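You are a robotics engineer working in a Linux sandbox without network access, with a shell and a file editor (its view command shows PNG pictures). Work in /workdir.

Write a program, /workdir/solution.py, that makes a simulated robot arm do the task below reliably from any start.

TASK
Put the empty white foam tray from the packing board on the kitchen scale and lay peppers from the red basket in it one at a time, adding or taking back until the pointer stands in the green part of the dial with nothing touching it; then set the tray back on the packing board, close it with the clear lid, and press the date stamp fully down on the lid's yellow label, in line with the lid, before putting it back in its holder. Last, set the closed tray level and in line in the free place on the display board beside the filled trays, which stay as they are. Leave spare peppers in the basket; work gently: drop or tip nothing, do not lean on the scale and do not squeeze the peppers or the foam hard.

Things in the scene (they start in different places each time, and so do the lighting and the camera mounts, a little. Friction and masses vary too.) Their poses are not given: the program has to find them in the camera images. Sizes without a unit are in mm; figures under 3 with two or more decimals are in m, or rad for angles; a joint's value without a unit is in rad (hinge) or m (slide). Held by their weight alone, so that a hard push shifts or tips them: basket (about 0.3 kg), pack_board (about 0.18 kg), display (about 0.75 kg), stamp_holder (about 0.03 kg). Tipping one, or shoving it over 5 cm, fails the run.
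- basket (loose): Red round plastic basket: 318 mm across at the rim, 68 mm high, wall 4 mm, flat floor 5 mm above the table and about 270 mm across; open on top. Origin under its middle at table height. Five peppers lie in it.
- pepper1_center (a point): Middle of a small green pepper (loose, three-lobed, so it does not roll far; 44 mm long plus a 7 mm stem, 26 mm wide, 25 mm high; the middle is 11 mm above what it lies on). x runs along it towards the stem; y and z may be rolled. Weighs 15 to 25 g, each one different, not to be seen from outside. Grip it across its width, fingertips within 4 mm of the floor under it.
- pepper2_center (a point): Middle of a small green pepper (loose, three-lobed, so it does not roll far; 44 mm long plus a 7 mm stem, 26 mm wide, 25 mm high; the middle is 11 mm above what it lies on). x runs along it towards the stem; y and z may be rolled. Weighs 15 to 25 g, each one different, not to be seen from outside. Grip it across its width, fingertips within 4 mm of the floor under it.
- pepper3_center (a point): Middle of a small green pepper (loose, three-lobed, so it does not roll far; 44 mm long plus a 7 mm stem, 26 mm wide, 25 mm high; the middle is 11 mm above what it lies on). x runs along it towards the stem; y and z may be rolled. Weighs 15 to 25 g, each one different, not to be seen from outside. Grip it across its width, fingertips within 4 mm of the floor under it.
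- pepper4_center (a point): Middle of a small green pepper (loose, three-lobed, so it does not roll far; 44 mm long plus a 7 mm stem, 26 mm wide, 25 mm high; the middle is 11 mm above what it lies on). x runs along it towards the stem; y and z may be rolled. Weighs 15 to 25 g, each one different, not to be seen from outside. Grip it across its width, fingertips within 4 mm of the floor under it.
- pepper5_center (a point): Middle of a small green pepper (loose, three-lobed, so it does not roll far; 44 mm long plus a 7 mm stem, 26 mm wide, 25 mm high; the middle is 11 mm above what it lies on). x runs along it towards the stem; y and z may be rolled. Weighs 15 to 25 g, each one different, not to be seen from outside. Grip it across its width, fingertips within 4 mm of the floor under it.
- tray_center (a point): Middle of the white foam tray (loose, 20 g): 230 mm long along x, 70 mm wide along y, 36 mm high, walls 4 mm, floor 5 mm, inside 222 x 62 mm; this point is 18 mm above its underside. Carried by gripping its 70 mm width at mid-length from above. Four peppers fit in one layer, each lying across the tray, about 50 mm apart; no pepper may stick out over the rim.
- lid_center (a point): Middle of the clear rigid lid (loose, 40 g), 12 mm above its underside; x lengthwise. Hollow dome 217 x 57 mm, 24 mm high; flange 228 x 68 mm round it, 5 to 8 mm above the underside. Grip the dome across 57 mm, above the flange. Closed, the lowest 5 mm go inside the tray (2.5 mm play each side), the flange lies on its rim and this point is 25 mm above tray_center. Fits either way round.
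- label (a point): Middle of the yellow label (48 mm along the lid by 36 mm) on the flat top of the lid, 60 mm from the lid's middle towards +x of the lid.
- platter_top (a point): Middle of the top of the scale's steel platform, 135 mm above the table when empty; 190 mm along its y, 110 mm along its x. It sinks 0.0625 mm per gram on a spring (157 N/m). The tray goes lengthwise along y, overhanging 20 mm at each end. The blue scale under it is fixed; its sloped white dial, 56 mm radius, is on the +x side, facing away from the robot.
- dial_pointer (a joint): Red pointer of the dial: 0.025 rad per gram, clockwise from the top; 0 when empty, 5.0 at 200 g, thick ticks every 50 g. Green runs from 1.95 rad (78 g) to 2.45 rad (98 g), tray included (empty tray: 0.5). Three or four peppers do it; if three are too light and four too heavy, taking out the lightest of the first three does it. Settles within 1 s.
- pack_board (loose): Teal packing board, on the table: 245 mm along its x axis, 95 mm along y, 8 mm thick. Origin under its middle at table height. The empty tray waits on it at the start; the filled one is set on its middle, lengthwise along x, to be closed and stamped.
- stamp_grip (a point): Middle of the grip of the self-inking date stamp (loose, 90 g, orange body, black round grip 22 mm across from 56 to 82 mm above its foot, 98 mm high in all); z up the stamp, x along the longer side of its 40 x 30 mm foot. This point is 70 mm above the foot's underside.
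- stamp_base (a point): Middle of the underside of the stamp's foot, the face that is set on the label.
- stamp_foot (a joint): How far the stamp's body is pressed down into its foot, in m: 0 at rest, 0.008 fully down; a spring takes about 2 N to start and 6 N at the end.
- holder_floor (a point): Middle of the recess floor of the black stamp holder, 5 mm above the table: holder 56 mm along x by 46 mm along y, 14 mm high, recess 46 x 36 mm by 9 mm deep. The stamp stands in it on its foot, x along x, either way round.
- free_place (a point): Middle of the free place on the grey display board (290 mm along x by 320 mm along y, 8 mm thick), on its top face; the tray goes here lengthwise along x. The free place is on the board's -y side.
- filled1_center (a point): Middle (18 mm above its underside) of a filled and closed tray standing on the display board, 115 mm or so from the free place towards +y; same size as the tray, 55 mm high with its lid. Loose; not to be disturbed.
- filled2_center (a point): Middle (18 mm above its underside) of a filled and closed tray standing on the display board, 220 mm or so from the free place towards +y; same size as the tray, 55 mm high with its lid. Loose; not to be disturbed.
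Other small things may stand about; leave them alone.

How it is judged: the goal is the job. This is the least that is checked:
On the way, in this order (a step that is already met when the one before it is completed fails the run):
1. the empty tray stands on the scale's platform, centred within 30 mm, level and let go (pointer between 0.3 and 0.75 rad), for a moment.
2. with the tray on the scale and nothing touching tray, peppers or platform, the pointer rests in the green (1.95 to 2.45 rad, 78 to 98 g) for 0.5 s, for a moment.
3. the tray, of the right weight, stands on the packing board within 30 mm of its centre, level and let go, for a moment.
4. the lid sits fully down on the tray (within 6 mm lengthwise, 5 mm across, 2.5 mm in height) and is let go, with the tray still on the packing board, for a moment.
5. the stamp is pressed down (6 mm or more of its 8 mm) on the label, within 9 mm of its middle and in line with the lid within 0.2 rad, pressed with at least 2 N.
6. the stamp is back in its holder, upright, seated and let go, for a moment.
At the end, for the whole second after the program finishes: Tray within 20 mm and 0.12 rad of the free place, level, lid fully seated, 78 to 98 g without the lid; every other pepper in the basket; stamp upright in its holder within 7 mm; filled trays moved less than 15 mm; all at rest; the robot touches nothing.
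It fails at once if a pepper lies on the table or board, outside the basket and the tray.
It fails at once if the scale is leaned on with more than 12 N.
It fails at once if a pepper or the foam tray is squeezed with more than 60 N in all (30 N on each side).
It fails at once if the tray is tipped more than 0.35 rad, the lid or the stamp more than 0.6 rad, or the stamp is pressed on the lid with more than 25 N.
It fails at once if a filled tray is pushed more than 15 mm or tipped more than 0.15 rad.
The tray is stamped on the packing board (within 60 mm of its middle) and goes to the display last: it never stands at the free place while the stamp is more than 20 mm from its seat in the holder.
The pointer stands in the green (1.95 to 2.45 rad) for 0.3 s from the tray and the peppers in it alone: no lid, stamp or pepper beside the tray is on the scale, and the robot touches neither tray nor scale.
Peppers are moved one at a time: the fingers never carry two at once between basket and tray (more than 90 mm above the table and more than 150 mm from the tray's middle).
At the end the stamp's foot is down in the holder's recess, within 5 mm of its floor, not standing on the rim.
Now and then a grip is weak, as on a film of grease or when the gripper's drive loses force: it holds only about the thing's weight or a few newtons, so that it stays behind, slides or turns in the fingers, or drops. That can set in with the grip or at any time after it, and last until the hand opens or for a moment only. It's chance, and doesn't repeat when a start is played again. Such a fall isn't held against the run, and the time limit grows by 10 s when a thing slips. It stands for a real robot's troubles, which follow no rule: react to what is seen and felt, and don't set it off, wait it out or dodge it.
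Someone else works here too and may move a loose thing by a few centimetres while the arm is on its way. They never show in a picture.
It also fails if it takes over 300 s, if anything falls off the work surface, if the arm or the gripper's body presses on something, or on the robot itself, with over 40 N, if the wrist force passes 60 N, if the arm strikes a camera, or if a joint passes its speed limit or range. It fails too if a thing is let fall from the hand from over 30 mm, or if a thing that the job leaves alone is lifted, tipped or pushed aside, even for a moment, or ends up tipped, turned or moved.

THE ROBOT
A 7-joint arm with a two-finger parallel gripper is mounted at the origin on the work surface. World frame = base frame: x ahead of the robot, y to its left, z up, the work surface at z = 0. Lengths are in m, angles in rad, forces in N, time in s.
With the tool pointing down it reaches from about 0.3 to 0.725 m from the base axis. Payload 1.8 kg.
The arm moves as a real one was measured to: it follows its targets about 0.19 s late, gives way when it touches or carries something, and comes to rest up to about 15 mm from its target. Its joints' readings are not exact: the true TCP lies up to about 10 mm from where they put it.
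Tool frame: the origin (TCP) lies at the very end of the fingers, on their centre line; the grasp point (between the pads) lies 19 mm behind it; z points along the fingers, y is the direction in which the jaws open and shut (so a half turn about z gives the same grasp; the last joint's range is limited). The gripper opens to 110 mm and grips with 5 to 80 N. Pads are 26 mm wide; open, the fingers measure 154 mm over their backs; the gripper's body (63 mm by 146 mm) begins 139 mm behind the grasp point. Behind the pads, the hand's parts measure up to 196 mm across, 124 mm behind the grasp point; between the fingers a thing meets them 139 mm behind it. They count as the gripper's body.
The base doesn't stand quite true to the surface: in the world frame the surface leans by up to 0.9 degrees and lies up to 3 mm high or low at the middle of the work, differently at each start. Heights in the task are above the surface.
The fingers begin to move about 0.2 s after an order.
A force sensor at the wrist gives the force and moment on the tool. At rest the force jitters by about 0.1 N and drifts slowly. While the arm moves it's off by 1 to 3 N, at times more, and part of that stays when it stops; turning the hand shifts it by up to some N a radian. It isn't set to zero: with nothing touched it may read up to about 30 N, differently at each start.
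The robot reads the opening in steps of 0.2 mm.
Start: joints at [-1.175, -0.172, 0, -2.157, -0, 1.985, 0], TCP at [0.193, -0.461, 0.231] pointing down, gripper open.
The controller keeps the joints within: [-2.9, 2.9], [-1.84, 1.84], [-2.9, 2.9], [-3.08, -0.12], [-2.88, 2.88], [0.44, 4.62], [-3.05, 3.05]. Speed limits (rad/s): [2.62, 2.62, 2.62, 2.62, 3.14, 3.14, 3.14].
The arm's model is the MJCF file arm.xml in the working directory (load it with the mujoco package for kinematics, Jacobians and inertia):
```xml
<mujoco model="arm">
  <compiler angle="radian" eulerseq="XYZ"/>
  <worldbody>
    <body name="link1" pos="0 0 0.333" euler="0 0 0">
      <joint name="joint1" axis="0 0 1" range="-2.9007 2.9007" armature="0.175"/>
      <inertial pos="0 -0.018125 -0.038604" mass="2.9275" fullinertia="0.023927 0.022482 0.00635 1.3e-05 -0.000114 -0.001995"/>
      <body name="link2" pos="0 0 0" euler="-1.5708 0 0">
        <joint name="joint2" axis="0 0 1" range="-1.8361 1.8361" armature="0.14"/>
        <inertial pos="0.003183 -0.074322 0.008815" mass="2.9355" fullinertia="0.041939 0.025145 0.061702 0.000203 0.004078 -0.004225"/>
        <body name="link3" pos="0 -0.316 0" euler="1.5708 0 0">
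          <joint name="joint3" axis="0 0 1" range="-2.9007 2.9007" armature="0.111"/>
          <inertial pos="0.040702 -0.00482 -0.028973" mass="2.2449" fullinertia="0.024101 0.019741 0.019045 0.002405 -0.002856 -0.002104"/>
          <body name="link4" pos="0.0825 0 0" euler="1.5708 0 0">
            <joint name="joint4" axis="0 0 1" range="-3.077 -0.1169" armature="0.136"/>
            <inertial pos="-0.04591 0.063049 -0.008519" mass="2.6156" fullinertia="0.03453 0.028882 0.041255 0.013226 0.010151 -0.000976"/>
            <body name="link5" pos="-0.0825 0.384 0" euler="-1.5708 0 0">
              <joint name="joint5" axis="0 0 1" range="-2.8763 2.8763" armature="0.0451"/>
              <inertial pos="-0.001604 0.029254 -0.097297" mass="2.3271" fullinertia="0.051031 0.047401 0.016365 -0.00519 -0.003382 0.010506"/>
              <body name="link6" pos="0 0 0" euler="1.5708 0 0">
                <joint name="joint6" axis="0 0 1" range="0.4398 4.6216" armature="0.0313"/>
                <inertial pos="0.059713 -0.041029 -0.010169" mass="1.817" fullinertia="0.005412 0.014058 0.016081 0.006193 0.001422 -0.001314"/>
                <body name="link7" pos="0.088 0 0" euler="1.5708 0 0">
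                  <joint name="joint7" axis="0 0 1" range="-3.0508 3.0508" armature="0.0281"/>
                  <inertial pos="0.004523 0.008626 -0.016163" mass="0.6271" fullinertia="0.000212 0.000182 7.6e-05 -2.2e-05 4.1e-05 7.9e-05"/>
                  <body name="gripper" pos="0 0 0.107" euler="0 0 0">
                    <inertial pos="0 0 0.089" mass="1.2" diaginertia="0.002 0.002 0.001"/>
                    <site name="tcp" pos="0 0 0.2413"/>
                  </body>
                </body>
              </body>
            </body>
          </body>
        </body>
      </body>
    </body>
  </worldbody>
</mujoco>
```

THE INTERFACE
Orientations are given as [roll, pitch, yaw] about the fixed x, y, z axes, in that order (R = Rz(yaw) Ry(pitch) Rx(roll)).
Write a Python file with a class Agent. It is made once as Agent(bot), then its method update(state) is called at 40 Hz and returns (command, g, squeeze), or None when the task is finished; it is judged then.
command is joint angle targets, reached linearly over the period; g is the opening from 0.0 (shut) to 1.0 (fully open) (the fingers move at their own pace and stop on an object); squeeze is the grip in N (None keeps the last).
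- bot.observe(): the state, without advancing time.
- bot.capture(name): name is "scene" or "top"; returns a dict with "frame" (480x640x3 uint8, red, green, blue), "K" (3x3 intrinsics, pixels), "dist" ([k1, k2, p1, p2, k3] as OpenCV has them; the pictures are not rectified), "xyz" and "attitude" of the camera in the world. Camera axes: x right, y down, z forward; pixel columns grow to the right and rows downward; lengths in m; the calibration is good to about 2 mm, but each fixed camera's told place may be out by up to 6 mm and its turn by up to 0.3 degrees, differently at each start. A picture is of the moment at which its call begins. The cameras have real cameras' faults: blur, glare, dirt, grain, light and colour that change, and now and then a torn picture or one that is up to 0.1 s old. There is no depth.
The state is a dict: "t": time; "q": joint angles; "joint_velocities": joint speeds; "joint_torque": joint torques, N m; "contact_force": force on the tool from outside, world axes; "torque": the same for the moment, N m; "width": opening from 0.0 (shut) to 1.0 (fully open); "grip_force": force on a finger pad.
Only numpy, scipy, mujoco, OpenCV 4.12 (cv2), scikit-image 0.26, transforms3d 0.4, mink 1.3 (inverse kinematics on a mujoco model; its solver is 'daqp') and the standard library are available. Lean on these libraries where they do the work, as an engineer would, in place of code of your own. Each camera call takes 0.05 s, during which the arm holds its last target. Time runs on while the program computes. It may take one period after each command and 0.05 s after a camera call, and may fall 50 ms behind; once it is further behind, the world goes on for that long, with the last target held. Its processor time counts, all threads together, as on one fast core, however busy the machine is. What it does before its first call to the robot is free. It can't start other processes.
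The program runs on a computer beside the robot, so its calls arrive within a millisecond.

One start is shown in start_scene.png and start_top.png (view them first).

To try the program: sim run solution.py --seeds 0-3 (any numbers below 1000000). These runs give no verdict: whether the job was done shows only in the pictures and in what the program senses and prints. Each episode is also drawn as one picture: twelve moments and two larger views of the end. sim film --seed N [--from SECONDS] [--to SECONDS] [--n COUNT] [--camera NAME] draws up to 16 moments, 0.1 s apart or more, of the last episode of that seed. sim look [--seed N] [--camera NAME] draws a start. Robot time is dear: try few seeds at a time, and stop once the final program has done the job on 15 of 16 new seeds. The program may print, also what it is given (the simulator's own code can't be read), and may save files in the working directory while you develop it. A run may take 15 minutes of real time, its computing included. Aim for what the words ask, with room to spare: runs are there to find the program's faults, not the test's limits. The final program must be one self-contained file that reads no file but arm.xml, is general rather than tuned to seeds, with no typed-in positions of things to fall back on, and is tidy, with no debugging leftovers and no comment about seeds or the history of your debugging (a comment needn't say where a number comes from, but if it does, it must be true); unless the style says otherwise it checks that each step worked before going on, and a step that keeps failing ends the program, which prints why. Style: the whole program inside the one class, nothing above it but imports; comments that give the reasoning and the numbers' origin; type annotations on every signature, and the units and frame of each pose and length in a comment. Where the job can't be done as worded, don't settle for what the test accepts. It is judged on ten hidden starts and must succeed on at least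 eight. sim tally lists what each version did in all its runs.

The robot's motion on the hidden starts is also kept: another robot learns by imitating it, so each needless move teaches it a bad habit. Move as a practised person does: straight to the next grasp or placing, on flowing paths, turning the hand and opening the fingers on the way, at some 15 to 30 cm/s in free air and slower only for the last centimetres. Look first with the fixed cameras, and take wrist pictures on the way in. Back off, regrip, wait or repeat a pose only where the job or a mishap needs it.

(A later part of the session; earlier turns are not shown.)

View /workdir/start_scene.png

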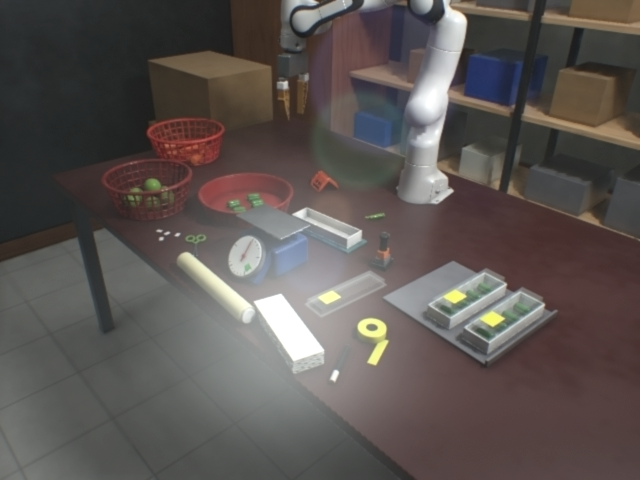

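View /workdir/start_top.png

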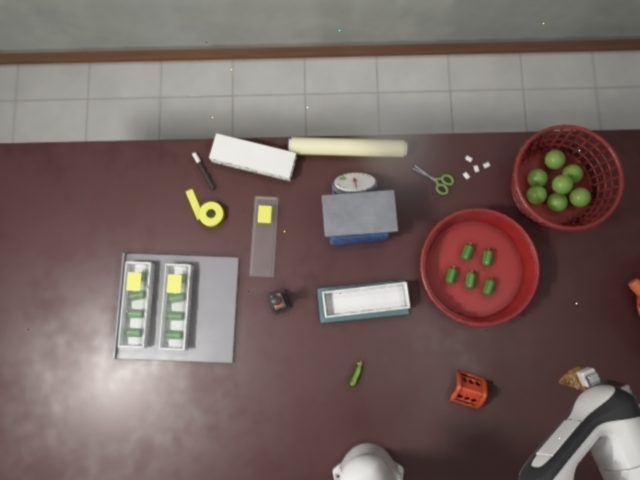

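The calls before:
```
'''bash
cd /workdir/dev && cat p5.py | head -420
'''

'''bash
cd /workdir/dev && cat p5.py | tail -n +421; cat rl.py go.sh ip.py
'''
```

```text
    # ------------------------------------------------------------------ the job

    def run(self) -> Generator:
        """Do whichever step is due, again after a mishap, but not for ever."""
        yield from self.persist(self.survey)
        tries: Counter = Counter()
        trouble = "its result does not last"
        while step := self.step_due():
            tries[step] += 1
            if tries[step] > 6:
                raise self.Mishap(f"{step.__name__} keeps failing: {trouble}")
            try:
                yield from step()
            except self.Mishap as mishap:
                trouble = str(mishap)
                print(f"{self.state['t']:.1f} s, {step.__name__}: {trouble}.")
                yield from self.recover(isinstance(mishap, self.LeftBehind))
        print(f"Done: {len(self.packed)} peppers, {self.reading:.1f} g with the tray.")

    def persist(self, look: Callable[[], Generator]) -> Generator:
        """Look up to four times, since glare passes and fallen things take time to settle."""
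        for _ in range(3):
            try:
                return (yield from look())
            except self.Mishap:
                yield from self.pause(0.7)
        yield from look()

    def step_due(self) -> Callable[[], Generator] | None:
        """The next step, judged from how things stand, since a fall can undo earlier work."""
        if not self.weighed:
            return self.fill_tray if self.tray_on("scale") else self.put_tray_on_scale
        if "stand" not in self.poses and (self.stamped or not self.closed or not self.tray_on("board")):
            return self.put_stamp_away
        if not (self.stamped and self.closed) and not self.tray_on("board"):
            return self.put_tray_on_board
        if not self.closed:
            return self.close_tray
        if not self.stamped:
            return self.stamp_label
        return None if self.tray_on("display") else self.put_tray_on_display

    def tray_on(self, base: str) -> bool:
        """Whether the tray stands in its place on the scale, the board or the display."""
        x, y, z, yaw = self.relative(self.compose(self.poses[base], self.TRAY_PLACES[base]), self.poses["tray"])
        distance, angle = (0.010, 0.06) if base == "display" else (0.020, 0.25)  # m, rad
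        return np.hypot(x, y) < distance and abs(z) < 0.02 and abs(self.nearest(yaw, 0)) < angle

    def put_tray_on_scale(self) -> Generator:
        """Set the tray on the platter; the next look at the dial checks it."""
        yield from self.pick("tray")
        # The platter's spring is far too soft to feel, so it is met by height alone.
        place = self.compose(self.poses["scale"], self.TRAY_PLACES["scale"])
        place[2] -= self.SINK * self.reading
        self.travel(self.holding_at(place), 0.003, self.SETTLE)
        yield from self.arrive()
        self.poses["tray"] = yield from self.release(place[2])

    def fill_tray(self) -> Generator:
        """Add or take back peppers until the pointer rests in the green."""
        low, high = self.GREEN
        caution = 1.0
        for _ in range(12):
            unweighed = sum(pepper.grams is None for pepper in self.packed)
            # Waiting for the dial is pointless while even a 25 g pepper would leave it short.
            if self.strays or self.reading + 25 * unweighed < low:
                yield from self.add_pepper()
                continue
            if unweighed:
                yield from self.weigh_hands_off()
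            margin = caution * self.reading_doubt  # g to keep inside the green
            lightest = min(self.packed, key=attrgetter("grams"))
            room_without = self.reading - lightest.grams - low
            if self.reading < low + margin and len(self.packed) < 4:
                yield from self.add_pepper()
            elif high - self.reading < min(margin, max(room_without, 0)):
                yield from self.take_back(lightest)
                caution /= 3  # there may be no better choice than this one
            else:
                self.weighed = True
                return
        raise self.Mishap("no choice of peppers brings the pointer into the green")

    def add_pepper(self) -> Generator:
        """Lay one more pepper across the tray: a fallen one if there is one, else a spare."""
        if self.strays:
            yield from self.pick_pepper(self.strays[0])
        else:
            self.look_in_basket(self.capture("top"))
            if not self.spares:
                raise self.Mishap("no pepper is to be seen in the basket")
            pictures = yield from self.pick_pepper(max(self.spares, key=self.finger_room))
            # With the hand in the basket, both cameras see the scale at rest, and the bare board.
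            yield from self.check_scale(pictures)
            if len(self.packed) == 1:
                yield from self.relocate("board", pictures)
        tray = self.poses["tray"]
        place = self.compose(tray, [self.free_slot(), 0, self.FLOOR - 0.001, np.pi / 2])  # it sinks 1 mm
        place[3] = self.nearest(place[3], self.held_pose()[3])
        place = self.compose(place, [-0.003, 0, 0, 0])  # back by about half the stem
        source = self.held_pose()
        self.travel(self.holding_at(place, 2 * np.pi), 0.004, self.SETTLE)
        yield from self.arrive()
        place = yield from self.release(tray[2] + self.FLOOR)
        self.packed.append(self.Packed(self.relative(tray, place)))
        self.spares = [pose for pose in self.spares if self.apart(pose, source) > 0.015]
        del self.strays[:1]

    def finger_room(self, pose: ndarray) -> float:
        """How far (m) the fingers stay from other peppers' axes and the wall when gripping a spare."""
        fingers = [self.compose(pose, [x, y, 0, 0]) for x in (-0.013, 0.013) for y in (-0.028, 0.028)]
        others = [self.compose(other, [x, 0, 0, 0])
                  for other in self.spares if other is not pose for x in (-0.012, 0, 0.012)]
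        return min([self.apart(finger, other) for finger in fingers for other in others]
                   + [0.14 - self.apart(finger, self.poses["basket"]) for finger in fingers])

    def free_slot(self) -> float:
        """Where (m along the tray) the next pepper goes."""
        slots = np.r_[self.SLOTS, np.arange(-0.076, 0.077, 0.004)]
        gaps = np.full(len(slots), 0.016)  # m beside the pepper: all that a finger needs
        for x, _, _, yaw in (pepper.place for pepper in self.packed):
            gaps = np.minimum(gaps, abs(slots - x) - 0.026 - 0.014 * abs(np.cos(yaw)))
        if gaps.max() < 0.004:
            raise self.Mishap("the tray has no room for the pepper")
        return slots[gaps.argmax()]

    def take_back(self, pepper: Packed) -> Generator:
        """Return a pepper from the tray to a free spot in the basket."""
        pose = self.compose(self.poses["tray"], pepper.place)
        top, _ = yield from self.pick_pepper(pose)
        self.look_in_basket(top)
        rings = [self.circle(radius, self.FLOOR, 16)[:, 0] for radius in (0.03, 0.06, 0.08)]
        spots = self.poses["basket"][:3] + np.vstack(rings)
        # 60 mm from the others is room enough; of such spots the nearest wins.
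        merits = [min([0.06] + [self.apart(spot, other) for other in self.spares])
                  - 0.01 * self.apart(spot, pose) for spot in spots]
        yield from self.touch_down(self.holding_at(np.r_[spots[np.argmax(merits)], pose[3]]), 0.005)
        self.packed.remove(pepper)
        self.spares.append((yield from self.release(self.FLOOR)))
        yield from self.check_scale([self.capture("top"), self.capture("scene", 3)])

    def weigh_hands_off(self) -> Generator:
        """Take the hand out of the tray and read the dial once it has settled."""
        clear = self.destination()
        clear[2] = self.poses["tray"][2] + self.TRAY_HEIGHT + self.CLEARANCE + self.ROUNDING
        self.travel(clear)
        yield from self.pause(0.9)  # the rest of the dial's second: the fingers took 0.1 s to open
        pictures = [self.capture("scene", 4)]
        if self.read_pointer(pictures[0])[1] > 0.8:  # glare: let the top camera see the dial too
            way = (self.poses["basket"] - self.poses["scale"])[:2]
            clear[:2] = self.poses["scale"][:2] + 0.2 * way / np.linalg.norm(way)
            self.travel(clear)
            yield from self.arrive()
            pictures = self.capture_both(4)
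        yield from self.check_scale(pictures)

    def check_scale(self, pictures: list[Picture]) -> Generator:
        """Read the dial, check it against what should be on the scale, and note new weights.

        The last picture is the scene camera's.
        """
        grams, errors = np.array([self.read_pointer(picture) for picture in pictures]).T
        if errors.min() > 2:  # glare comes and goes, and a single frame may be torn
            grams, errors = np.array([self.read_pointer(picture) for picture in self.capture_both(4)]).T
        if errors.min() > 2:
            raise self.Mishap("the dial cannot be read")
        agree = abs(grams - grams[errors.argmin()]) < 4
        reading = float(np.average(grams, weights=agree * errors ** -2))
        new = [pepper for pepper in self.packed if pepper.grams is None]
        added = reading - self.TRAY_GRAMS - sum(pepper.grams or 0 for pepper in self.packed)
        if not 15 * len(new) - 6 < added < 25 * len(new) + 6:  # a pepper weighs 15 to 25 g
            for pepper in self.packed:
                pepper.grams = None
            raise self.Mishap(f"the dial shows {reading:.0f} g for the tray and {len(self.packed)} peppers")
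        for pepper in new:
            pepper.grams = added / len(new)
        # From the side the empty tray reads true to 0.3 g; the top view differs from that by up to 2 g.
        self.reading, self.reading_doubt = reading, 0.9 if errors[-1] < 0.8 else 2.0
        self.poses["tray"][2] = self.PLATTER_TOP - self.SINK * reading
        if len(pictures) > 1:
            yield from self.check_tray(pictures)

    def check_tray(self, pictures: list[Picture]) -> Generator:
        """Check that the tray stands where it was left, and refine its place lengthwise.

        Across, and in yaw, the jaws set it more exactly than the cameras can see.
        """
        tray = self.poses["tray"]
        if not self.in_place("tray", pictures):
            yield from self.relocate("tray", pictures)
            if self.apart(self.poses["tray"], tray) > 0.010:
                raise self.Mishap("the tray is not where it was left")
        elif not self.closed and self.apart(self.poses["lid"], tray) > 0.05:  # a lid's edges would mislead
            seen = self.fit(pictures, "tray", tray)
            if seen.support > self.FOUND:
                along = self.relative(tray, seen.pose)[0]
                self.poses["tray"] = self.compose(tray, [0.7 * along, 0, 0, 0])  # the old value still counts

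    def put_tray_on_board(self) -> Generator:
        """Set the filled tray on the middle of the packing board."""
        yield from self.pick("tray")
        yield from self.set_tray_on("board", np.pi)

    def set_tray_on(self, base: str, period: float) -> Generator:
        """Set the held tray in its place on a board, give or take `period` (rad), and let go."""
        height = yield from self.set_down_on(base, self.TRAY_PLACES[base], 0.007, period)
        doubtful = self.held.slipped or abs(height) > 0.005
        self.poses["tray"] = yield from self.release(self.BOARD_TOP)
        if doubtful:
            self.rise(0.095)
            yield from self.arrive()
            yield from self.relocate("tray", self.capture_both(3))

    def close_tray(self) -> Generator:
        """Seat the lid, its label at the end nearer the stamp."""
        pictures = self.capture_both()
        if not self.in_place("lid", pictures[:1]):
            yield from self.relocate("lid", pictures)
        pictures = yield from self.pick("lid")
        self.held.refuge = self.holding_at(self.lid_home)
        yield from self.check_tray(pictures)
        if any(self.sticks_out(place) and abs(place - pepper.place)[0] < 0.025
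               for place in self.peppers_in_tray(pictures[0]) for pepper in self.packed):
            raise self.Mishap("a pepper lies on the tray's rim")
        turn = np.pi * (self.relative(self.poses["tray"], self.poses["stand"])[0] < 0)
        if self.apart(self.poses["lid"], self.poses["tray"]) < 0.05:  # it only needs setting straight
            turn = self.nearest(0, (self.poses["lid"] - self.poses["tray"])[3])
        yield from self.insert("tray", np.array([0, 0, self.LID_SEAT, turn]), 0.005)
        lid = yield from self.release(self.poses["tray"][2] + self.LID_SEAT)
        self.lid_on_tray = self.relative(self.poses["tray"], lid)
        del self.poses["lid"]  # from now on it is a part of the tray

    @property
    def closed(self) -> bool:
        """Whether the lid is seated on the tray."""
        return "lid" not in self.poses

    def seated_lid(self) -> ndarray:
        """The lid's pose on the closed tray."""
        return self.compose(self.poses["tray"], self.lid_on_tray)

    def stamp_label(self) -> Generator:
        """Press the stamp on the label, in line with the lid; it stays in the hand."""
        if not self.held:
            pictures = yield from self.pick("stand" if "stand" in self.poses else "stamp")
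            if "stand" in self.poses:
                self.poses["holder"] = self.poses.pop("stand")
                if self.shows_label(pictures, self.seated_lid()) is False:
                    raise self.Mishap("the lid is not where it was left")
        height = yield from self.set_down_on("tray", self.label_of(self.lid_on_tray), 0.007)
        if height > 0.002 and not self.held.slipped and not self.lid_doubted:  # a second opinion on the lid
            self.lid_doubted = True
            self.poses["lid"] = self.seated_lid() + [0, 0, 0.0025, 0]
            raise self.LeftBehind(f"the label stands {1000 * height:.0f} mm too high")
        if self.held.slipped or self.grip_is_weak():
            yield from self.regrip_stamp()
        if not (yield from self.press()):
            yield from self.regrip_stamp()
            if not (yield from self.press()):
                raise self.Mishap("the stamp does not go fully down")
        self.stamped = True

    def regrip_stamp(self) -> Generator:
        """Let a stamp that has slipped stand up on the label, between the fingers, and grip it anew."""
        level = self.label_of(self.seated_lid())[2]
        pose, self.held = self.held_pose(), None
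        yield from self.open_by(0.010)
        self.queue([0, 0, level + self.GRIPS["stamp"].height - self.destination()[2], 0], 0.1, 0.25)
        pose[2] = level
        self.poses["stamp"] = pose
        yield from self.grip("stamp")
        self.hold("stamp", pose)

    def press(self) -> Generator[None, None, bool]:
        """Press the held stamp, which stands on the label; returns whether it reached its stop."""
        start, trim, force = self.tool_pose()[2], self.trim, 0.0
        self.queue([0, 0, -0.026, 0], 1.2, 0.15)  # its 8 mm, and what the soft arm gives way
        while self.moving() and force < 10 and not self.grip_is_weak():  # N: past the spring's 6, far from 25
            yield
            force = min(self.forces[-1][2], self.forces[-2][2]) - self.unloaded
        self.brake(0.05)
        for _ in range(8):  # 0.2 s for the ink
            yield
        self.trim = trim
        if force > 8 and start - self.tool_pose()[2] > 0.006:
            return True
        self.halt()
        return False

    def put_stamp_away(self) -> Generator:
        """Stand the stamp in its holder."""
        if not self.held:
            yield from self.pick("stamp")
        yield from self.insert("holder", np.array([0, 0, self.FLOOR, 0]), 0.009)
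        self.poses["stand"] = yield from self.release(0.0)
        self.poses.pop("stamp", None)
        del self.poses["holder"]

    def put_tray_on_display(self) -> Generator:
        """Set the closed tray in the free place, lift the hand clear and check the result."""
        yield from self.pick("tray")
        # The filled trays have their labels towards the display's +x; match them if it is as quick.
        self.held.offset[3] += self.nearest(0, self.lid_on_tray[3])
        self.lid_on_tray = np.array([0, 0, self.LID_SEAT, 0])
        matching = self.holding_at(self.compose(self.poses["display"], self.TRAY_PLACES["display"]), 2 * np.pi)
        yield from self.set_tray_on("display", np.pi * (2 if abs(matching - self.tool_pose())[3] < 2 else 1))
        self.rise(0.11)
        yield from self.arrive()
        pictures = self.capture_both(3)
        yield from self.check_tray(pictures)
        if self.shows_label(pictures, self.seated_lid()) is False:
            raise self.Mishap("the lid is not where it was left")

    # ------------------------------------------------------------------ picking and placing

    def pick(self, name: str) -> Generator[None, None, list[Picture]]:
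        """Grip the tray, the lid or the stamp; returns pictures taken with the hand at rest."""
        kind = "stamp" if name == "stand" else name
        inset = np.array([0, 0, self.FLOOR * (name == "stand"), 0])  # from the holder to the stamp
        # A part-filled tray is held towards its heavy end, but with the pads still on its middle.
        moment = sum(pepper.place[0] * (pepper.grams or 20) for pepper in self.packed) * (name == "tray")
        balance = np.clip(moment / (self.reading + 40 * self.closed), -0.012, 0.012)  # the lid weighs 40 g
        self.reach_for(kind, self.compose(self.poses[name], inset + [balance, 0, 0, 0]))
        if not (yield from self.still_there(name, self.height_of(name) - self.GRIPS[kind].height)):
            self.reach_for(kind, self.compose(self.poses[name], inset + [balance, 0, 0, 0]))
        pictures = yield from self.grip(kind)
        self.hold(kind, self.poses[name] + inset)
        return pictures

    def pick_pepper(self, pose: ndarray) -> Generator[None, None, list[Picture]]:
        """Grip the pepper at a pose; returns pictures taken with the hand at rest."""
        in_basket = self.apart(pose, self.poses["basket"]) < 0.14
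        feel = in_basket and not self.floor_felt
        goal = self.reach_for("pepper", pose + [0, 0, 0.004 * feel, 0], not feel)
        if in_basket and not (yield from self.still_there("basket", 0.025)):
            self.travel(goal)
        if feel:  # the cameras give the floor's height only to 3 mm, so it is felt once
            height = yield from self.touch_down(np.r_[goal[:2], self.FLOOR, goal[3]], goal[2] - self.FLOOR)
            if abs(height) < 0.006:
                self.learn_height(self.FLOOR)
            self.floor_felt = True
            self.queue([0, 0, 0.0015, 0], 0.01, 0.15)  # so that the fingers close freely
        pictures = yield from self.grip("pepper")
        self.hold("pepper", pose)
        return pictures

    def reach_for(self, kind: str, pose: ndarray, settle: bool = True) -> ndarray:
        """Queue the move to grip a thing at a pose, and return the tool pose that it ends at."""
        grip = self.GRIPS[kind]
        goal = self.turned_least(pose + [0, 0, grip.height, 0], np.pi)
        if kind == "stamp":  # its grip is round
            goal[3] = self.destination()[3]
        elif kind == "pepper":  # the way round that leaves joint 7 midway over the tray
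            goal[3] = self.nearest(goal[3], self.poses["scale"][3])
        self.squeeze, self.last_opening = grip.squeeze, grip.opening
        backs = [self.compose(goal, [0, side * (grip.opening / 2 + 0.035), 0, 0])[:3] for side in (-1, 1)]
        if self.skyline(np.array(backs)).max() > goal[2] + 0.08:  # the fingers' backs would graze the scale
            self.last_opening = grip.width + 0.017
        if abs((goal - self.destination()) * [1, 1, 1, 0.1]).max() > 0.006:  # else it is a mere regrip
            self.travel(goal, 0.003 * settle, self.SETTLE, self.last_opening)
        return goal

    def turned_least(self, goal: ndarray, period: float) -> ndarray:
        """A tool pose turned by whole periods (rad) to need little turning and keep joint 7 midway."""
        bearing = np.arctan2(goal[1], goal[0])
        yaw = self.nearest(goal[3], (2 * self.destination()[3] + bearing) / 3, period)
        if abs(yaw - bearing) > 2.7:  # joint 7 ends at 3.05 rad
            yaw = self.nearest(yaw, bearing, period)
        return np.r_[goal[:3], yaw]

    def still_there(self, name: str, height: float) -> Generator[None, None, bool]:
        """Glance at a thing just before coming down to it, in case someone has moved it.

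        It is in the way from `height` (m) above the move's end. If it has moved, the arm stops,
        its new pose is noted and the answer is False.
        """
        yield from self.arrive(height + 0.05)  # 50 mm is enough to look and brake in
        if self.in_place(name, [self.capture("scene")]):
            return True
        self.brake()
        yield from self.arrive()
        before = self.poses[name]
        yield from self.relocate(name, self.capture_both(3))
        if self.apart(self.poses[name], before) < 0.007:  # a false alarm, and the older view was clearer
            self.poses[name] = before
        elif name == "basket" or (self.held and self.held.kind == "lid"):
            raise self.Mishap(f"the {name} has been moved")  # the arm hides what must be seen anew
        return False

    def grip(self, kind: str) -> Generator[None, None, list[Picture]]:
        """Finish the move, close on a thing and check that it is firmly there.

        The hand is then at rest, so it is looked at for the calibration; returns those pictures.
        """
        grip = self.GRIPS[kind]
        while any(stroke.end > self.clock + 0.08 for stroke in self.strokes):  # the fingers start 0.2 s late
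            yield from self.tick()
        for _ in range(3):
            self.opening, self.next_opening = 0.0, None
            widths = deque([self.STROKE], 4)
            for _ in range(60):
                yield from self.tick()
                widths.append(self.width())
                if np.ptp(widths) < 0.0005 and widths[-1] < grip.width + 0.006:
                    break
            yield from self.arrive()
            if abs(self.width() - grip.width) > 0.007:
                raise self.Mishap(f"the fingers closed to {1000 * self.width():.0f} mm, not on the {kind}")
            pictures = self.capture_both()
            self.fit(pictures, "hand", np.zeros(4), True, 4 if self.floor_felt else 8, self.EXACT)
            yield
            if not self.grip_is_weak():
                return pictures
            yield from self.open_by(0.006)
        raise self.Mishap(f"the grip on the {kind} stays weak")

    def hold(self, kind: str, pose: ndarray) -> None:
        """Note that the thing that lay at a pose is now in the hand."""
        tool = self.tool_pose()
        x, _, z, yaw = self.relative(tool, pose)
```

```text
        # The jaws have centred it and, unless it is round, squared it.
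        offset = np.array([x, 0, z, yaw if kind == "stamp" else self.nearest(0, yaw)])
        self.held = self.Held(kind, offset, self.width(), self.state["q"], pose[2], tool)

    def width(self) -> float:
        """The jaws' present opening (m)."""
        return self.state["width"] * self.STROKE

    def grip_is_weak(self) -> bool:
        """Whether the pads press far less than they were told to."""
        return self.state["grip_force"] < 0.6 * self.squeeze

    def held_pose(self) -> ndarray:
        """The present pose of the held thing."""
        return self.compose(self.tool_pose(), self.held.offset)

    def holding_at(self, place: ndarray, period: float = np.pi) -> ndarray:
        """The tool pose that has the held thing at the pose `place`, give or take `period` (rad)."""
        goal = self.turned_least(place - [0, 0, 0, self.held.offset[3]], period)
        return self.compose(goal, self.held.offset * [-1, -1, -1, 0])

    def set_down_on(self, base: str, spot: Any, above: float,
                    period: float = np.pi) -> Generator[None, None, float]:
        """Carry the held thing to `spot`, a pose in the frame of `base`, and lower it until it rests.

        It feels its way from `above` (m) over the spot; returns how far (m) too high it stopped.
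        """
        for glance in (True, False):
            slipped = self.held.slipped
            goal = self.holding_at(self.compose(self.poses[base], spot), period)
            margin = above + 0.015 * slipped  # a thing that has slipped may hang lower
            slow = self.come_down(goal, margin)
            if glance:
                if (yield from self.still_there(base, margin + self.OVERSHOOT)) and self.held.slipped == slipped:
                    break
                self.brake()
        height = (yield from self.feel(slow)) - goal[2]
        if base == "board" and not self.held.slipped and abs(height) < 0.004:
            self.learn_height(self.BOARD_TOP - self.held.level, self.held.q)
        return height

    def insert(self, base: str, spot: ndarray, depth: float) -> Generator:
        """Set the held thing into a recess `depth` (m) deep, at the pose `spot` in the frame of `base`.

        Stopping too high means that it is on the rim, and the places round about are then tried.
        A lid with only one end on the rim swivels in the jaws and stops a mere half depth too high.
        """
        here = 0, 0  # in steps of 3.5 mm, a little more than the play; frame of `base`
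        heights = {here: (yield from self.set_down_on(base, spot, depth + 0.003, 2 * np.pi))}
        goal = self.holding_at(self.compose(self.poses[base], spot), 2 * np.pi)
        untried = [(1, 0), (-1, 0), (0, 1), (0, -1), (1, 1), (-1, 1), (-1, -1), (1, -1)]
        while heights[here] > 0.17 * depth - 0.003 * self.grip_is_weak():  # weak fingers slide on by 3 mm or more
            if self.held.slipped and self.held.kind == "lid":
                raise self.Mishap("the lid has slipped in the fingers")
            lowest = min(heights, key=heights.get)
            rim = max(height for place, height in heights.items() if place[1] == lowest[1])
            if rim - heights[lowest] > 0.3 * depth:  # rim and floor are both felt: no doubt is left
                if here == lowest:
                    return
                here = lowest
            elif untried:
                here = untried.pop(0)
            else:
                raise self.Mishap(f"the {self.held.kind} does not go into the {base}")
            above = heights[lowest] + depth + 0.001
            self.rise(goal[2] + above)
            yield from self.arrive()
            shift = self.turn([0, 0, self.poses[base][3]]) @ [*here, 0] * 0.0035
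            heights[here] = yield from self.touch_down(goal + [*shift, 0], above)

    def release(self, level: float) -> Generator[None, None, ndarray]:
        """Let go of the held thing over a support `level` (m) high; returns the pose it is left at."""
        pose, slack = self.held_pose(), self.GRIPS[self.held.kind].slack
        pose[2], self.held = level, None
        yield from self.open_by(slack)
        return pose

    def open_by(self, slack: float) -> Generator:
        """Open the jaws by `slack` (m) and wait until they nearly have."""
        self.opening = min(self.width() + slack, self.STROKE)
        for _ in range(40):
            yield
            if self.width() > self.opening - 0.003:
                return

    # ------------------------------------------------------------------ mishaps

    def recover(self, nothing_moved: bool) -> Generator:
        """Stop, put down what is held and, unless `nothing_moved`, stand back and take stock."""
        self.next_opening = None
        if self.bumped():
            self.halt()
            self.queue([0, 0, 0.015, 0], 0.1, 0.2)
        else:
            self.brake()
        while self.moving():
            yield
        if self.held:
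            # Once lifted the stamp stays in the hand: it topples unless it is set down with care.
            if self.held.kind != "stamp" or np.linalg.norm(self.destination() - self.held.refuge) < 0.008:
                yield from self.put_back()
        elif self.opening == 0:
            yield from self.open_by(0.012)
        if nothing_moved:
            if not self.held and self.width() < 0.02:  # shut above the thing: open before going down
                yield from self.open_by(self.last_opening - self.width())
            return
        # Drawn in to 0.32 m from the base, the arm hides none of the work from the top camera.
        here = self.destination()
        self.travel(np.r_[here[:2] * 0.32 / np.linalg.norm(here[:2]), max(here[2], 0.16), here[3]],
                    opening=None if self.held else 0.1)
        while self.moving():
            yield
        yield from self.persist(self.take_stock)

    def put_back(self) -> Generator:
        """Return the held thing to where it can safely stand, and let go."""
        held = self.held
        held.slipped = True  # nothing more is to be made of a weak grip now
        gap = np.linalg.norm((self.destination() - held.refuge)[:3])
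        try:
            if gap > 0.001:
                self.travel(held.refuge, min(gap, 0.02), self.SETTLE)
                yield from self.arrive()
        except self.Mishap:  # it has fallen, or it met its support early
            self.halt()
        if self.held:
            level = held.refuge[2] + held.offset[2]
            pose = yield from self.release(level)
            if held.kind == "stamp" and self.apart(pose, self.poses["holder"]) < 0.01:
                self.poses["stand"] = self.poses.pop("holder")
            elif held.kind in self.poses:
                self.poses[held.kind] = pose

    def take_stock(self) -> Generator:
        """Find every loose thing again, wherever it has got to."""
        pictures = self.capture_both(3)
        for name in ("display", "basket"):
            yield from self.relocate(name, pictures)
        filled = [(self.compose(self.poses["display"], [0, 0.06, 0, 0]), 0.145, 0.11)]
        try:
            yield from self.relocate("tray", pictures)
        except self.Mishap:
            del self.poses["tray"]
            heights = [self.BOARD_TOP, self.PLATTER_TOP - self.SINK * self.reading]
            self.poses["tray"] = yield from self.find(pictures, "tray", heights, filled)
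        if self.poses["tray"][2] < 0.05:
            self.poses["tray"][2] = self.ground_under(self.poses["tray"])
        if self.apart(self.poses["tray"], self.poses["board"]) > 0.1:  # else the tray hides it
            yield from self.relocate("board", pictures)
        yield from self.find_lid(pictures, filled)
        if not self.held:
            yield from self.find_stamp_again(pictures)
        if not self.closed:
            self.count_peppers(pictures[0])
            if not self.weighed and not self.strays and self.tray_on("scale"):
                yield from self.check_scale(pictures)

    def ground_under(self, pose: ndarray) -> float:
        """The height (m) of the board or the table under a pose."""
        return self.BOARD_TOP * (not self.outside(pose[:3], self.taken("board", "display")))

    def find_lid(self, pictures: list[Picture], taken: list) -> Generator:
        """Find the lid: seated, where it lay, or fallen on the table or askew on the tray."""
        if self.closed and self.shows_label(pictures, self.seated_lid()) is not False:
            return
        if not self.closed and self.in_place("lid", pictures[:1]):
            return
        on_rim = self.poses["tray"][2] + self.TRAY_HEIGHT
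        lid = yield from self.find(pictures, "lid", [0, on_rim], taken)
        height = self.ground_under(lid) if self.outside(lid[:3], self.taken("tray")) else on_rim
        self.poses["lid"] = self.fit(pictures, "lid", self.seen_at(lid, height)).pose

    def find_stamp_again(self, pictures: list[Picture]) -> Generator:
        """Find the stamp: in its holder, or standing where it fell."""
        if "stand" in self.poses:  # it has not been lifted
            yield from self.relocate("stand", pictures)
            return
        home = self.poses["holder"]
        self.poses.pop("stamp", None)
        stand = yield from self.find_stamp(pictures, "stand", home, 0.05)
        if stand.support > 0.75 * self.FOUND:
            self.poses["stand"] = stand.pose
            del self.poses["holder"]
            return
        middle = (home + self.poses["tray"])[:2] / 2
        for height in (self.poses["tray"][2] + self.height_of("tray"), 0):
            seen = yield from self.find_stamp(pictures, "stamp", np.r_[middle, height, 0], 0.2)
            if seen.support > self.FOUND:
                self.poses["stamp"] = seen.pose
                return
        raise self.Mishap("the stamp is nowhere to be seen upright")

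    def count_peppers(self, top: Picture) -> None:
        """Sort the five peppers into spare ones, packed ones and strays that lie anywhere else."""
        tray, before = self.poses["tray"], self.packed
        self.packed, self.strays, on_rim = [], [], []
        self.look_in_basket(top)
        for place in self.peppers_in_tray(top):
            if self.sticks_out(place):  # it leans on the rim, so its middle is about 15 mm up
                on_rim.append(self.compose(tray, place + [0, 0, 0.015, 0]))
            else:
                known = [old.grams for old in before if abs(old.place[0] - place[0]) < 0.012]
                self.packed.append(self.Packed(place, known[0] if known else None))
        unseen = [old for old in before if all(abs(old.place - new.place)[0] > 0.02 for new in self.packed)]
        hidden = [old for old in unseen if not self.in_full_view(top, self.compose(tray, old.place))]
        self.packed += hidden
        self.strays += on_rim[:self.missing()]
        if self.dropped_at is not None:
            self.strays += self.fallen_peppers(top)[:self.missing()]
        # Glare on the white foam can hide a packed pepper too: one seen nowhere else is still there.
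        self.packed += [old for old in unseen if old not in hidden][:self.missing()]
        self.weighed &= len(self.packed) == len(before) and not self.strays

    def missing(self) -> int:
        """How many of the five peppers are not accounted for."""
        return max(5 - len(self.spares + self.packed + self.strays), 0)

    def fallen_peppers(self, top: Picture) -> list[ndarray]:
        """The poses of peppers on the platter, the board or the table, near where a thing was dropped."""
        around, fallen = self.dropped_at * [1, 1, 0, 0], []
        known = self.spares + self.strays + [self.compose(self.poses["tray"], old.place) for old in self.packed]
        known += self.find_peppers(self.first["top"], around, 0.2)  # green things that were always there
        for pose in self.find_peppers(top, around, 0.2):
            if all(self.apart(pose, self.seen_at(other, 0)) > 0.022 for other in known):
                high = self.seen_at(pose, self.PLATTER_TOP - self.SINK * self.reading)
                low = self.seen_at(pose, self.ground_under(pose))
                fallen.append(low if self.outside(high[:3], self.taken("scale")) else high)
        return [pose for pose in fallen if self.allowed(pose[:3], self.taken("display", "lid"))]

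    def seen_at(self, pose: ndarray, height: float) -> ndarray:
        """A pose slid along the top camera's line of sight to another height (m)."""
        eye, _ = self.camera_frame("top")
        return np.r_[eye + (pose[:3] - eye) * (eye[2] - height) / (eye[2] - pose[2]), pose[3]]

    def peppers_in_tray(self, top: Picture) -> list[ndarray]:
        """The poses, in the tray's frame, of the peppers seen in it."""
        tray = self.poses["tray"]
        poses = [pose for pose in self.find_peppers(top, tray + [0, 0, self.FLOOR, 0], 0.115)
                 if self.in_full_view(top, pose) and not self.outside(pose[:3], self.taken("tray"))]
        if not poses:
            return []
        # In greenish light the teal board beside the rim looks green too, but far less so.
        middles = self.project("top", np.array(poses)[None, :, :3] + [0, 0, 0.013])
        greens = self.greenness(self.sample(top.pixels, middles))[0]
        return [self.relative(tray, pose) for pose, green in zip(poses, greens) if green > 0.5 * greens.max()]

    @staticmethod
    def sticks_out(place: ndarray) -> bool:
        """Whether a pepper at a pose in the tray's frame reaches out over the tray's walls."""
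        extent = 0.012 + 0.010 * abs(np.array([np.cos(place[3]), np.sin(place[3])]))
        return bool((abs(place[:2]) + extent > [0.116, 0.036]).any())

from v import *
def rload(s):
    d=pickle.load(open(f'/workdir/data/r{s}/log.pkl','rb'))
    for i,p in enumerate(d['PICS']): p['fn']=f'/workdir/data/r{s}/{i}'
    return d
def pic(a,p,state=True):
    sh=[dict(x,frame=cv2.imread(f"{p['fn']}_{j}.png")) for j,x in enumerate(p['shots'])]
    a.bot=Bot({'st':p['st'],p['cam']:sh}); a.state=p['st']
    if state: a.calibration=p['cal'].copy(); a.poses={k:v.copy() for k,v in p['poses'].items()}; a.spares=list(p['spares']); a.held=p['held'] and a.Held(*p['held'],0,0,0,0)
    return a.capture(p['cam'],len(sh))
def agent(d):
    P=d['PICS']; a=V({'st':P[0]['st'],**{p['cam']:[dict(x,frame=cv2.imread(f"{p['fn']}_{j}.png")) for j,x in enumerate(p['shots'])] for p in P[:2]}}); survey(a); return a
def ends(seeds):
    I=[]
    for s in seeds:
        d=rload(s); a=V({'st':d['PICS'][0]['st']})
        for p in d['PICS'][-2:]: I.append(overlay(a,pic(a,p),[],[.55,.05,.06],400,230,2))
    save('/tmp/b.png',tile(I,2))
#!/bin/bash
cd /workdir; cat dev/p1.py dev/p2.py dev/p5.py dev/p6.py dev/p3.py dev/p4.py | sed -e :a -e '/^\n*$/{$d;N;ba' -e '}' > solution.py; cat solution.py dev/tail.py > dev/logged.py
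python dev/lint.py || exit
[ -z "$1" ] && exit
sim run dev/logged.py --seeds $1 > /tmp/o.txt; python - <<'P'
import re,os,shutil
t=open('/tmp/o.txt').read()
for b in re.split(r'(?m)^(?=seed \d+:)',t):
    m=re.search(r'FILE (\S+)',b)
    if m: d='/workdir/data/r%s'%re.match(r'seed (\d+)',b)[1]; shutil.rmtree(d,True); os.rename(m[1],d)
print(re.sub(r'.*FILE.*\n','',t))
P
from rl import *
import sys,multiprocessing as mp
from collections import defaultdict
def one(s):
    d=rload(s); a=V({'st':d['PICS'][0]['st']}); a.lid_on_tray=np.array([0,0,.031,0]); O=[]; P=d['PICS']; pic(a,P[0]); pic(a,P[1]); st=P[2]['poses']['stand']
    ev=[(float(e.split()[0]),e.split()[2]) for e in d['EV'] if 'in_place' in e]
    for p in P[2:]:
        c=pic(a,p); names=[]
        if p['why']=='still_there' and len(p['shots'])==1: names=[min(ev,key=lambda e:abs(e[0]-p['st']['t']))[1]]
        elif p['why']=='grip' and c.camera=='top': names=[n for n in('tray','lid') if n in a.poses and a.apart(a.poses[n],a.tool_pose())>.15]
        if a.closed and a.standing('tray'):
            r=[a.shows_label([c],a.compose(a.poses['tray'],[0,0,.031,y])) for y in(0,np.pi)]; k=int(a.relative(a.poses['tray'],st)[0]<0) if a.poses['tray'][1]<.2 else int(bool(r[1]) or r[1] is None and not r[0]); a.lid_on_tray[3]=np.pi*k
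            O.append(('label '+p['why']+c.camera,s,p['st']['t'],r[k] is not False,np.mean([bool(a.shows_label([c],a.seated_lid()+[.018*np.cos(t),.018*np.sin(t),0,0])) for t in np.arange(0,6.2,.8)])))
        for n in names:
            q=a.poses[n]; r=a.in_place(n,[c]); m=[]
            for t in np.arange(0,6.2,.8): a.poses[n]=q+[.018*np.cos(t),.018*np.sin(t),0,0]; m.append(a.in_place(n,[c]))
            a.poses[n]=q; O.append((n+c.camera,s,p['st']['t'],r,np.mean(m)))
    return O
R=defaultdict(list)
for O in mp.Pool(4).map(one,list(map(int,sys.argv[1:]))):
    for o in O: R[o[0]].append(o[1:])
for k,v in sorted(R.items()): print(k,len(v),'missed %.2f'%np.mean([x[3] for x in v]),'alarms',['%d@%.0f'%x[:2] for x in v if not x[2]])
```

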